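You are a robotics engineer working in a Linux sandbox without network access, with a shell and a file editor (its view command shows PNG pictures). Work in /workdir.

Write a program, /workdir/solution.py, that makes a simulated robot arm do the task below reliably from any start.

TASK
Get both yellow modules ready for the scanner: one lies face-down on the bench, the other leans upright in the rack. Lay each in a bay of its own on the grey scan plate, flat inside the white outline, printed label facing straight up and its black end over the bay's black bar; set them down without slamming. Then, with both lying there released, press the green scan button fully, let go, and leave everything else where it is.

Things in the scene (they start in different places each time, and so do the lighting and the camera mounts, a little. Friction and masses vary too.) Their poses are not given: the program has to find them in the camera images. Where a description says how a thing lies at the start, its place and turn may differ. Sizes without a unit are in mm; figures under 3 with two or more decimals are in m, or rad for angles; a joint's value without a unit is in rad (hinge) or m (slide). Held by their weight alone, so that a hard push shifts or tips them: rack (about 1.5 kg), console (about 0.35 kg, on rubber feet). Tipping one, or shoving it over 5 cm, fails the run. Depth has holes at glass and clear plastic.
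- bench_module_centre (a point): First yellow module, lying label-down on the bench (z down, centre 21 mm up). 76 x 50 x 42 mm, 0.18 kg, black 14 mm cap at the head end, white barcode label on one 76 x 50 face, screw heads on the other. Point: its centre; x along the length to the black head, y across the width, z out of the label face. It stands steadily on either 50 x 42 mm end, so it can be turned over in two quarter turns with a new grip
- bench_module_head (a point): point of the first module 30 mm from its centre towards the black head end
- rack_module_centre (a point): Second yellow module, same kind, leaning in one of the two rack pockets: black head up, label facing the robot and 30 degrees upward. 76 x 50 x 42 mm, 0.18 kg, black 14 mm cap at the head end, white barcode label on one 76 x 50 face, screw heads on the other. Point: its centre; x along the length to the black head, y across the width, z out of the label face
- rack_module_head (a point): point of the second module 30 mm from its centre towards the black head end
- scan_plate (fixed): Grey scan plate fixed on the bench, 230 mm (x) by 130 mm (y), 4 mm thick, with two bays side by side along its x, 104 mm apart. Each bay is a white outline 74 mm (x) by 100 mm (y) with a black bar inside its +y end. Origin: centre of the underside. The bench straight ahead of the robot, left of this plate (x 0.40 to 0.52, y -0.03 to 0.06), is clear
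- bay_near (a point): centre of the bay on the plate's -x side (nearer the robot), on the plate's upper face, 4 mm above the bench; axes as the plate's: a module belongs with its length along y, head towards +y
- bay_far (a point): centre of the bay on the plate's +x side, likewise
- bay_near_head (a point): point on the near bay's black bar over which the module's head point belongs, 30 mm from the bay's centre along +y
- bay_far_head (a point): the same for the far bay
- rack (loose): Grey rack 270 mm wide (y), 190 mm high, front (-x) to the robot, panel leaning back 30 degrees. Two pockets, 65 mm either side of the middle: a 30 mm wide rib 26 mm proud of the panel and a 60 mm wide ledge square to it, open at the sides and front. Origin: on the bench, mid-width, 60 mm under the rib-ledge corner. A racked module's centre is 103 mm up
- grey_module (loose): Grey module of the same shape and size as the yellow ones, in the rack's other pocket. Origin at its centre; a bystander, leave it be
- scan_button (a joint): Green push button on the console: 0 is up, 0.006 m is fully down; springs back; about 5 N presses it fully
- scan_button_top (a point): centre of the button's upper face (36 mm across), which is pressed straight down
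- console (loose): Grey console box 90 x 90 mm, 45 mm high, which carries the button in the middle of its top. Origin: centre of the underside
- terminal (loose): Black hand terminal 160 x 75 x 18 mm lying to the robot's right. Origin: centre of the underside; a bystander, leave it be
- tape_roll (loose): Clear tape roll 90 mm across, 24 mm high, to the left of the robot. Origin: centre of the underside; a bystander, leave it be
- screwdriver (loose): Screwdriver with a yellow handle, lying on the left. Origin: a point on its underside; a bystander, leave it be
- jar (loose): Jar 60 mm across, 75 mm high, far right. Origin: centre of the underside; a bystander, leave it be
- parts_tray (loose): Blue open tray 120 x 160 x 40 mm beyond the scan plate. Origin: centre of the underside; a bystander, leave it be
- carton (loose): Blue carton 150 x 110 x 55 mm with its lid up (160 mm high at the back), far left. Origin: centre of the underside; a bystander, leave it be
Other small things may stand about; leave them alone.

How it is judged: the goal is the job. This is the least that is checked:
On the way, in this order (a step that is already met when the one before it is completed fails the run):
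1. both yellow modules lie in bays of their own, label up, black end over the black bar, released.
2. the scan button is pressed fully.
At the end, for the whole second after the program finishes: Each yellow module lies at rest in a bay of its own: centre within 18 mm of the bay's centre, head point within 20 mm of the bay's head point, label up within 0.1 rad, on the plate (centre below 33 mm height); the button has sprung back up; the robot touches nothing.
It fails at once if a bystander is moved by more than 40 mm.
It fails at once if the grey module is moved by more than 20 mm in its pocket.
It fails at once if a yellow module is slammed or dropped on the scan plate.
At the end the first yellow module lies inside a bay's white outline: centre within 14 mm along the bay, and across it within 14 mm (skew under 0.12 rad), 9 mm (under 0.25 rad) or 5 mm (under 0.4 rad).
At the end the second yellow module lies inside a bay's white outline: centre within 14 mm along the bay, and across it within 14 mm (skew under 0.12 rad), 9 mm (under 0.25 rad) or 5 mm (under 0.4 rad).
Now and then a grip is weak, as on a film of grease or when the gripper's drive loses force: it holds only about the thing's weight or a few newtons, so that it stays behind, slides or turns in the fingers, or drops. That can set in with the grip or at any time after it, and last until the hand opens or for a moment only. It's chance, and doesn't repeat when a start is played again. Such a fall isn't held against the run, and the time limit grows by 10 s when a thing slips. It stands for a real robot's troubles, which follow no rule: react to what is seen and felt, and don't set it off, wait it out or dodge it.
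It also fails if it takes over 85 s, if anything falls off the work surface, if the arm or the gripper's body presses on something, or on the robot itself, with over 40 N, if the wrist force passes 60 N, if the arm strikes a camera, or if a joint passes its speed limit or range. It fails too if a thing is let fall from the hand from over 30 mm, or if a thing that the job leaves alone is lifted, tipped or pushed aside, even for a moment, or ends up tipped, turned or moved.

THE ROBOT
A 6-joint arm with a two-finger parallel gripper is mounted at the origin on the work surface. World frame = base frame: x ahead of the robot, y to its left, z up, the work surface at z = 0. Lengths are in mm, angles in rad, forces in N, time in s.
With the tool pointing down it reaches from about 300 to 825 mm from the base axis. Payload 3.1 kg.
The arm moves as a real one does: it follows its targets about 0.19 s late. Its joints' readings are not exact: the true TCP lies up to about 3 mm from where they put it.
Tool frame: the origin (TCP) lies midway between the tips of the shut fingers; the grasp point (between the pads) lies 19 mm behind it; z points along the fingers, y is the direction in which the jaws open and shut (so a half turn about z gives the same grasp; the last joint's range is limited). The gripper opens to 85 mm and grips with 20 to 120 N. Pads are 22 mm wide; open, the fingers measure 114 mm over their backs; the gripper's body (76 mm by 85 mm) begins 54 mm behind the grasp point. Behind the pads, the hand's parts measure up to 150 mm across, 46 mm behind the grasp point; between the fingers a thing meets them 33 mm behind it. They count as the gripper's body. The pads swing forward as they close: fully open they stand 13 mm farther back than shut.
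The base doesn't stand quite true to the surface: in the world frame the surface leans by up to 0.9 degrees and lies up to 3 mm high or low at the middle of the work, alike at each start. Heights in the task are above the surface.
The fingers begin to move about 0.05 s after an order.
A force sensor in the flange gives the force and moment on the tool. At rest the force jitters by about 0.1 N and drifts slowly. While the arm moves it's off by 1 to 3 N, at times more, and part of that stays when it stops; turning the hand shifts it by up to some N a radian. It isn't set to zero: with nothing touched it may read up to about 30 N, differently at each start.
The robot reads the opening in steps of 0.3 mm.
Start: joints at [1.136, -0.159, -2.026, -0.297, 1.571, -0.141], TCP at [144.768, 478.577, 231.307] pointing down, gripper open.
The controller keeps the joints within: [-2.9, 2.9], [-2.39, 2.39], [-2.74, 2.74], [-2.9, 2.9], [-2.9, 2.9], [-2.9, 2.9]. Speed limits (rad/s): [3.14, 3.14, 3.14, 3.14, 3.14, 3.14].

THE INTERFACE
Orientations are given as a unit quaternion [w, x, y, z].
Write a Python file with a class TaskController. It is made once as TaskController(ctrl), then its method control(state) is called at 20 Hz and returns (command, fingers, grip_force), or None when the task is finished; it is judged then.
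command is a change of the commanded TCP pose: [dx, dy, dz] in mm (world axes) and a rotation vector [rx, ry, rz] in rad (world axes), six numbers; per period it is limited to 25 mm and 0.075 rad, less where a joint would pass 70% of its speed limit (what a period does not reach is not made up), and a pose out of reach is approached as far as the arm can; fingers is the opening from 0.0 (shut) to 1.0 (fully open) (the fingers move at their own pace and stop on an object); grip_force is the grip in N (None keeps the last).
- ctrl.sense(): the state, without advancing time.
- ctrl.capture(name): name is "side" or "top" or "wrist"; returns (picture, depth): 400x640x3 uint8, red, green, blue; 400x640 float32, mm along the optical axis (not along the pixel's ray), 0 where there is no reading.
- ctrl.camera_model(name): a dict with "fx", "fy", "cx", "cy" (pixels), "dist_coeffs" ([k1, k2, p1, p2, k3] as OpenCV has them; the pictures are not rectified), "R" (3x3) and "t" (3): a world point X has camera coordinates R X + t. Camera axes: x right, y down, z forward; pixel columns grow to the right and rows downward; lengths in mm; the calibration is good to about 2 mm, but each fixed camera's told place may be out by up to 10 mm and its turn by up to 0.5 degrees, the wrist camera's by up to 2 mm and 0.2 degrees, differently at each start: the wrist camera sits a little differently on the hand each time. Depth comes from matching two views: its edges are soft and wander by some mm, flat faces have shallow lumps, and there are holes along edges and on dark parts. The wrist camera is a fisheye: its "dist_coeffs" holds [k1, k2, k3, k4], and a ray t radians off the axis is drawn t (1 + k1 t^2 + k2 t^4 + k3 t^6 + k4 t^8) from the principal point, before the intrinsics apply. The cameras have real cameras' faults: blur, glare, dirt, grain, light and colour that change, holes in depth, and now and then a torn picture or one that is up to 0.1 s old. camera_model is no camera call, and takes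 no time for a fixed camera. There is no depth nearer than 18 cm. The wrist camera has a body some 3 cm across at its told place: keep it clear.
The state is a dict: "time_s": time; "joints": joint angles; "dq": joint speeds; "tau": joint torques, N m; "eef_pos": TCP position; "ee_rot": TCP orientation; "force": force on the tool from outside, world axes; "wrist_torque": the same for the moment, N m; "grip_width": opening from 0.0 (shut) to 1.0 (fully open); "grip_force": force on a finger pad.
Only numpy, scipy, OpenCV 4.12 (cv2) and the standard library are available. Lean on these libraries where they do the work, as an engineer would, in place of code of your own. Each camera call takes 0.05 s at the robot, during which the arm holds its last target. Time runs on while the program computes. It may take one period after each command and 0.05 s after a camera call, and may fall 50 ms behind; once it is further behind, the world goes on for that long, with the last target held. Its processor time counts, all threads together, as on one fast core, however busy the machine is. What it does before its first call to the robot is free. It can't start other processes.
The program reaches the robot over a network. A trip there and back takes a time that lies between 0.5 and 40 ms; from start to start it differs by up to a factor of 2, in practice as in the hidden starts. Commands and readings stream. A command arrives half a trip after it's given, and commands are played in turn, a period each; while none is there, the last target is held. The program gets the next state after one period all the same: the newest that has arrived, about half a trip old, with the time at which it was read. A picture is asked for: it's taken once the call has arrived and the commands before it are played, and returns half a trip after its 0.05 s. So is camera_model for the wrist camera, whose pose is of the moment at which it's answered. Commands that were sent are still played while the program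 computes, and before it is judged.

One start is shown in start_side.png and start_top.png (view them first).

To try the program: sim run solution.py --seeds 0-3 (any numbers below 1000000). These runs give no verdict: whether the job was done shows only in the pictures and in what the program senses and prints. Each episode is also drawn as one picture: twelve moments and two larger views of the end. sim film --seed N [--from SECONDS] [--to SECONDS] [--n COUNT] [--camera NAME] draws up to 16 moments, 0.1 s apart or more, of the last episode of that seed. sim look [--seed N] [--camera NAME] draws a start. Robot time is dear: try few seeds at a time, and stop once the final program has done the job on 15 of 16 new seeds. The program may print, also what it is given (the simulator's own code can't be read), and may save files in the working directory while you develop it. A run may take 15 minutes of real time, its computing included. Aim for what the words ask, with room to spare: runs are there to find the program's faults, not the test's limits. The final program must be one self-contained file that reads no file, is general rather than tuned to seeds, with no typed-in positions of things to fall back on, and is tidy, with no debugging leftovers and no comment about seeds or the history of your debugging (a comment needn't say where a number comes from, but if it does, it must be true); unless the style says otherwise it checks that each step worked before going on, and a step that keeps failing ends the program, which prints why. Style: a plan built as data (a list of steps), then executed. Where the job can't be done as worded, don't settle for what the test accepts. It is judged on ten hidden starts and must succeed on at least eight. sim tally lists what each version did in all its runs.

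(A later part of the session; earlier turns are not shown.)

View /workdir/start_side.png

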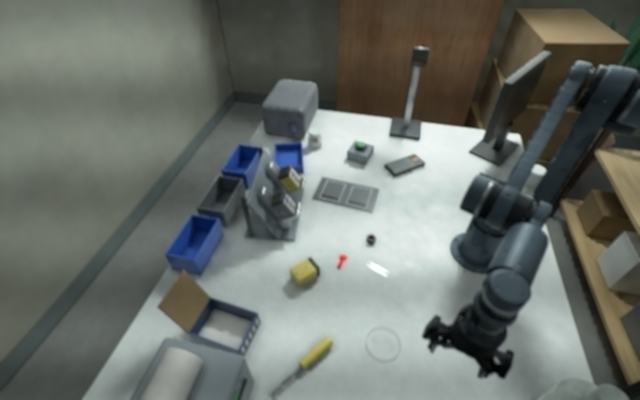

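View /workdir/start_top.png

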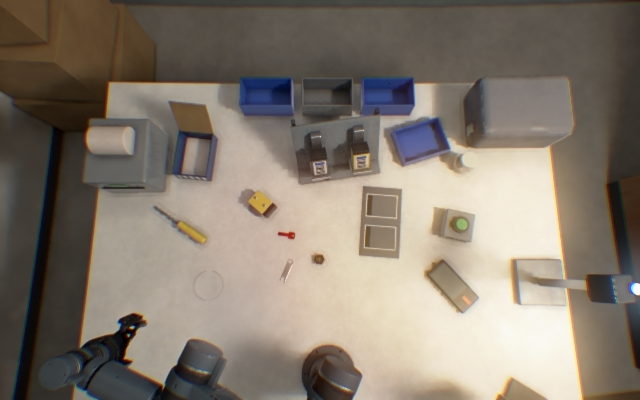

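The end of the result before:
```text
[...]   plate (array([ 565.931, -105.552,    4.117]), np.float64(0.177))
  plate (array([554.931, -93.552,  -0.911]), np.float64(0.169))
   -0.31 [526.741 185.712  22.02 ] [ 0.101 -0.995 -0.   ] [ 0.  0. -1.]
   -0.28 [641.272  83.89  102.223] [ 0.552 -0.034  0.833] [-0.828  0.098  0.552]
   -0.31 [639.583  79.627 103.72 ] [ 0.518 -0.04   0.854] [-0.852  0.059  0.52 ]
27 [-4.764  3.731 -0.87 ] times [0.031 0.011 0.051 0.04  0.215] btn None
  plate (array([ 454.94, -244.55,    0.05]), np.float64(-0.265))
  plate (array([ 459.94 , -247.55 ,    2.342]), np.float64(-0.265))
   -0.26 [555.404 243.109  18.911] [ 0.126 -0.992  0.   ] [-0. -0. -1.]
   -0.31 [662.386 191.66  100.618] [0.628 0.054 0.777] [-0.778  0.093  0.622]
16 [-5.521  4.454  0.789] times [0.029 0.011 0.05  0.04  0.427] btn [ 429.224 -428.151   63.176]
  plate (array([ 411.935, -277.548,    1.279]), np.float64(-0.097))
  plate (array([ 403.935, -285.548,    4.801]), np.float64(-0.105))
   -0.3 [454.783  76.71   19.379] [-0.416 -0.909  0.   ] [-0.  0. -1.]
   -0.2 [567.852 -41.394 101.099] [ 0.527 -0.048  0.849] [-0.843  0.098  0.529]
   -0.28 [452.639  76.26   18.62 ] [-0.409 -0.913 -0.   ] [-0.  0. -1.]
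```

View /workdir/m.png

View /workdir/m2.png

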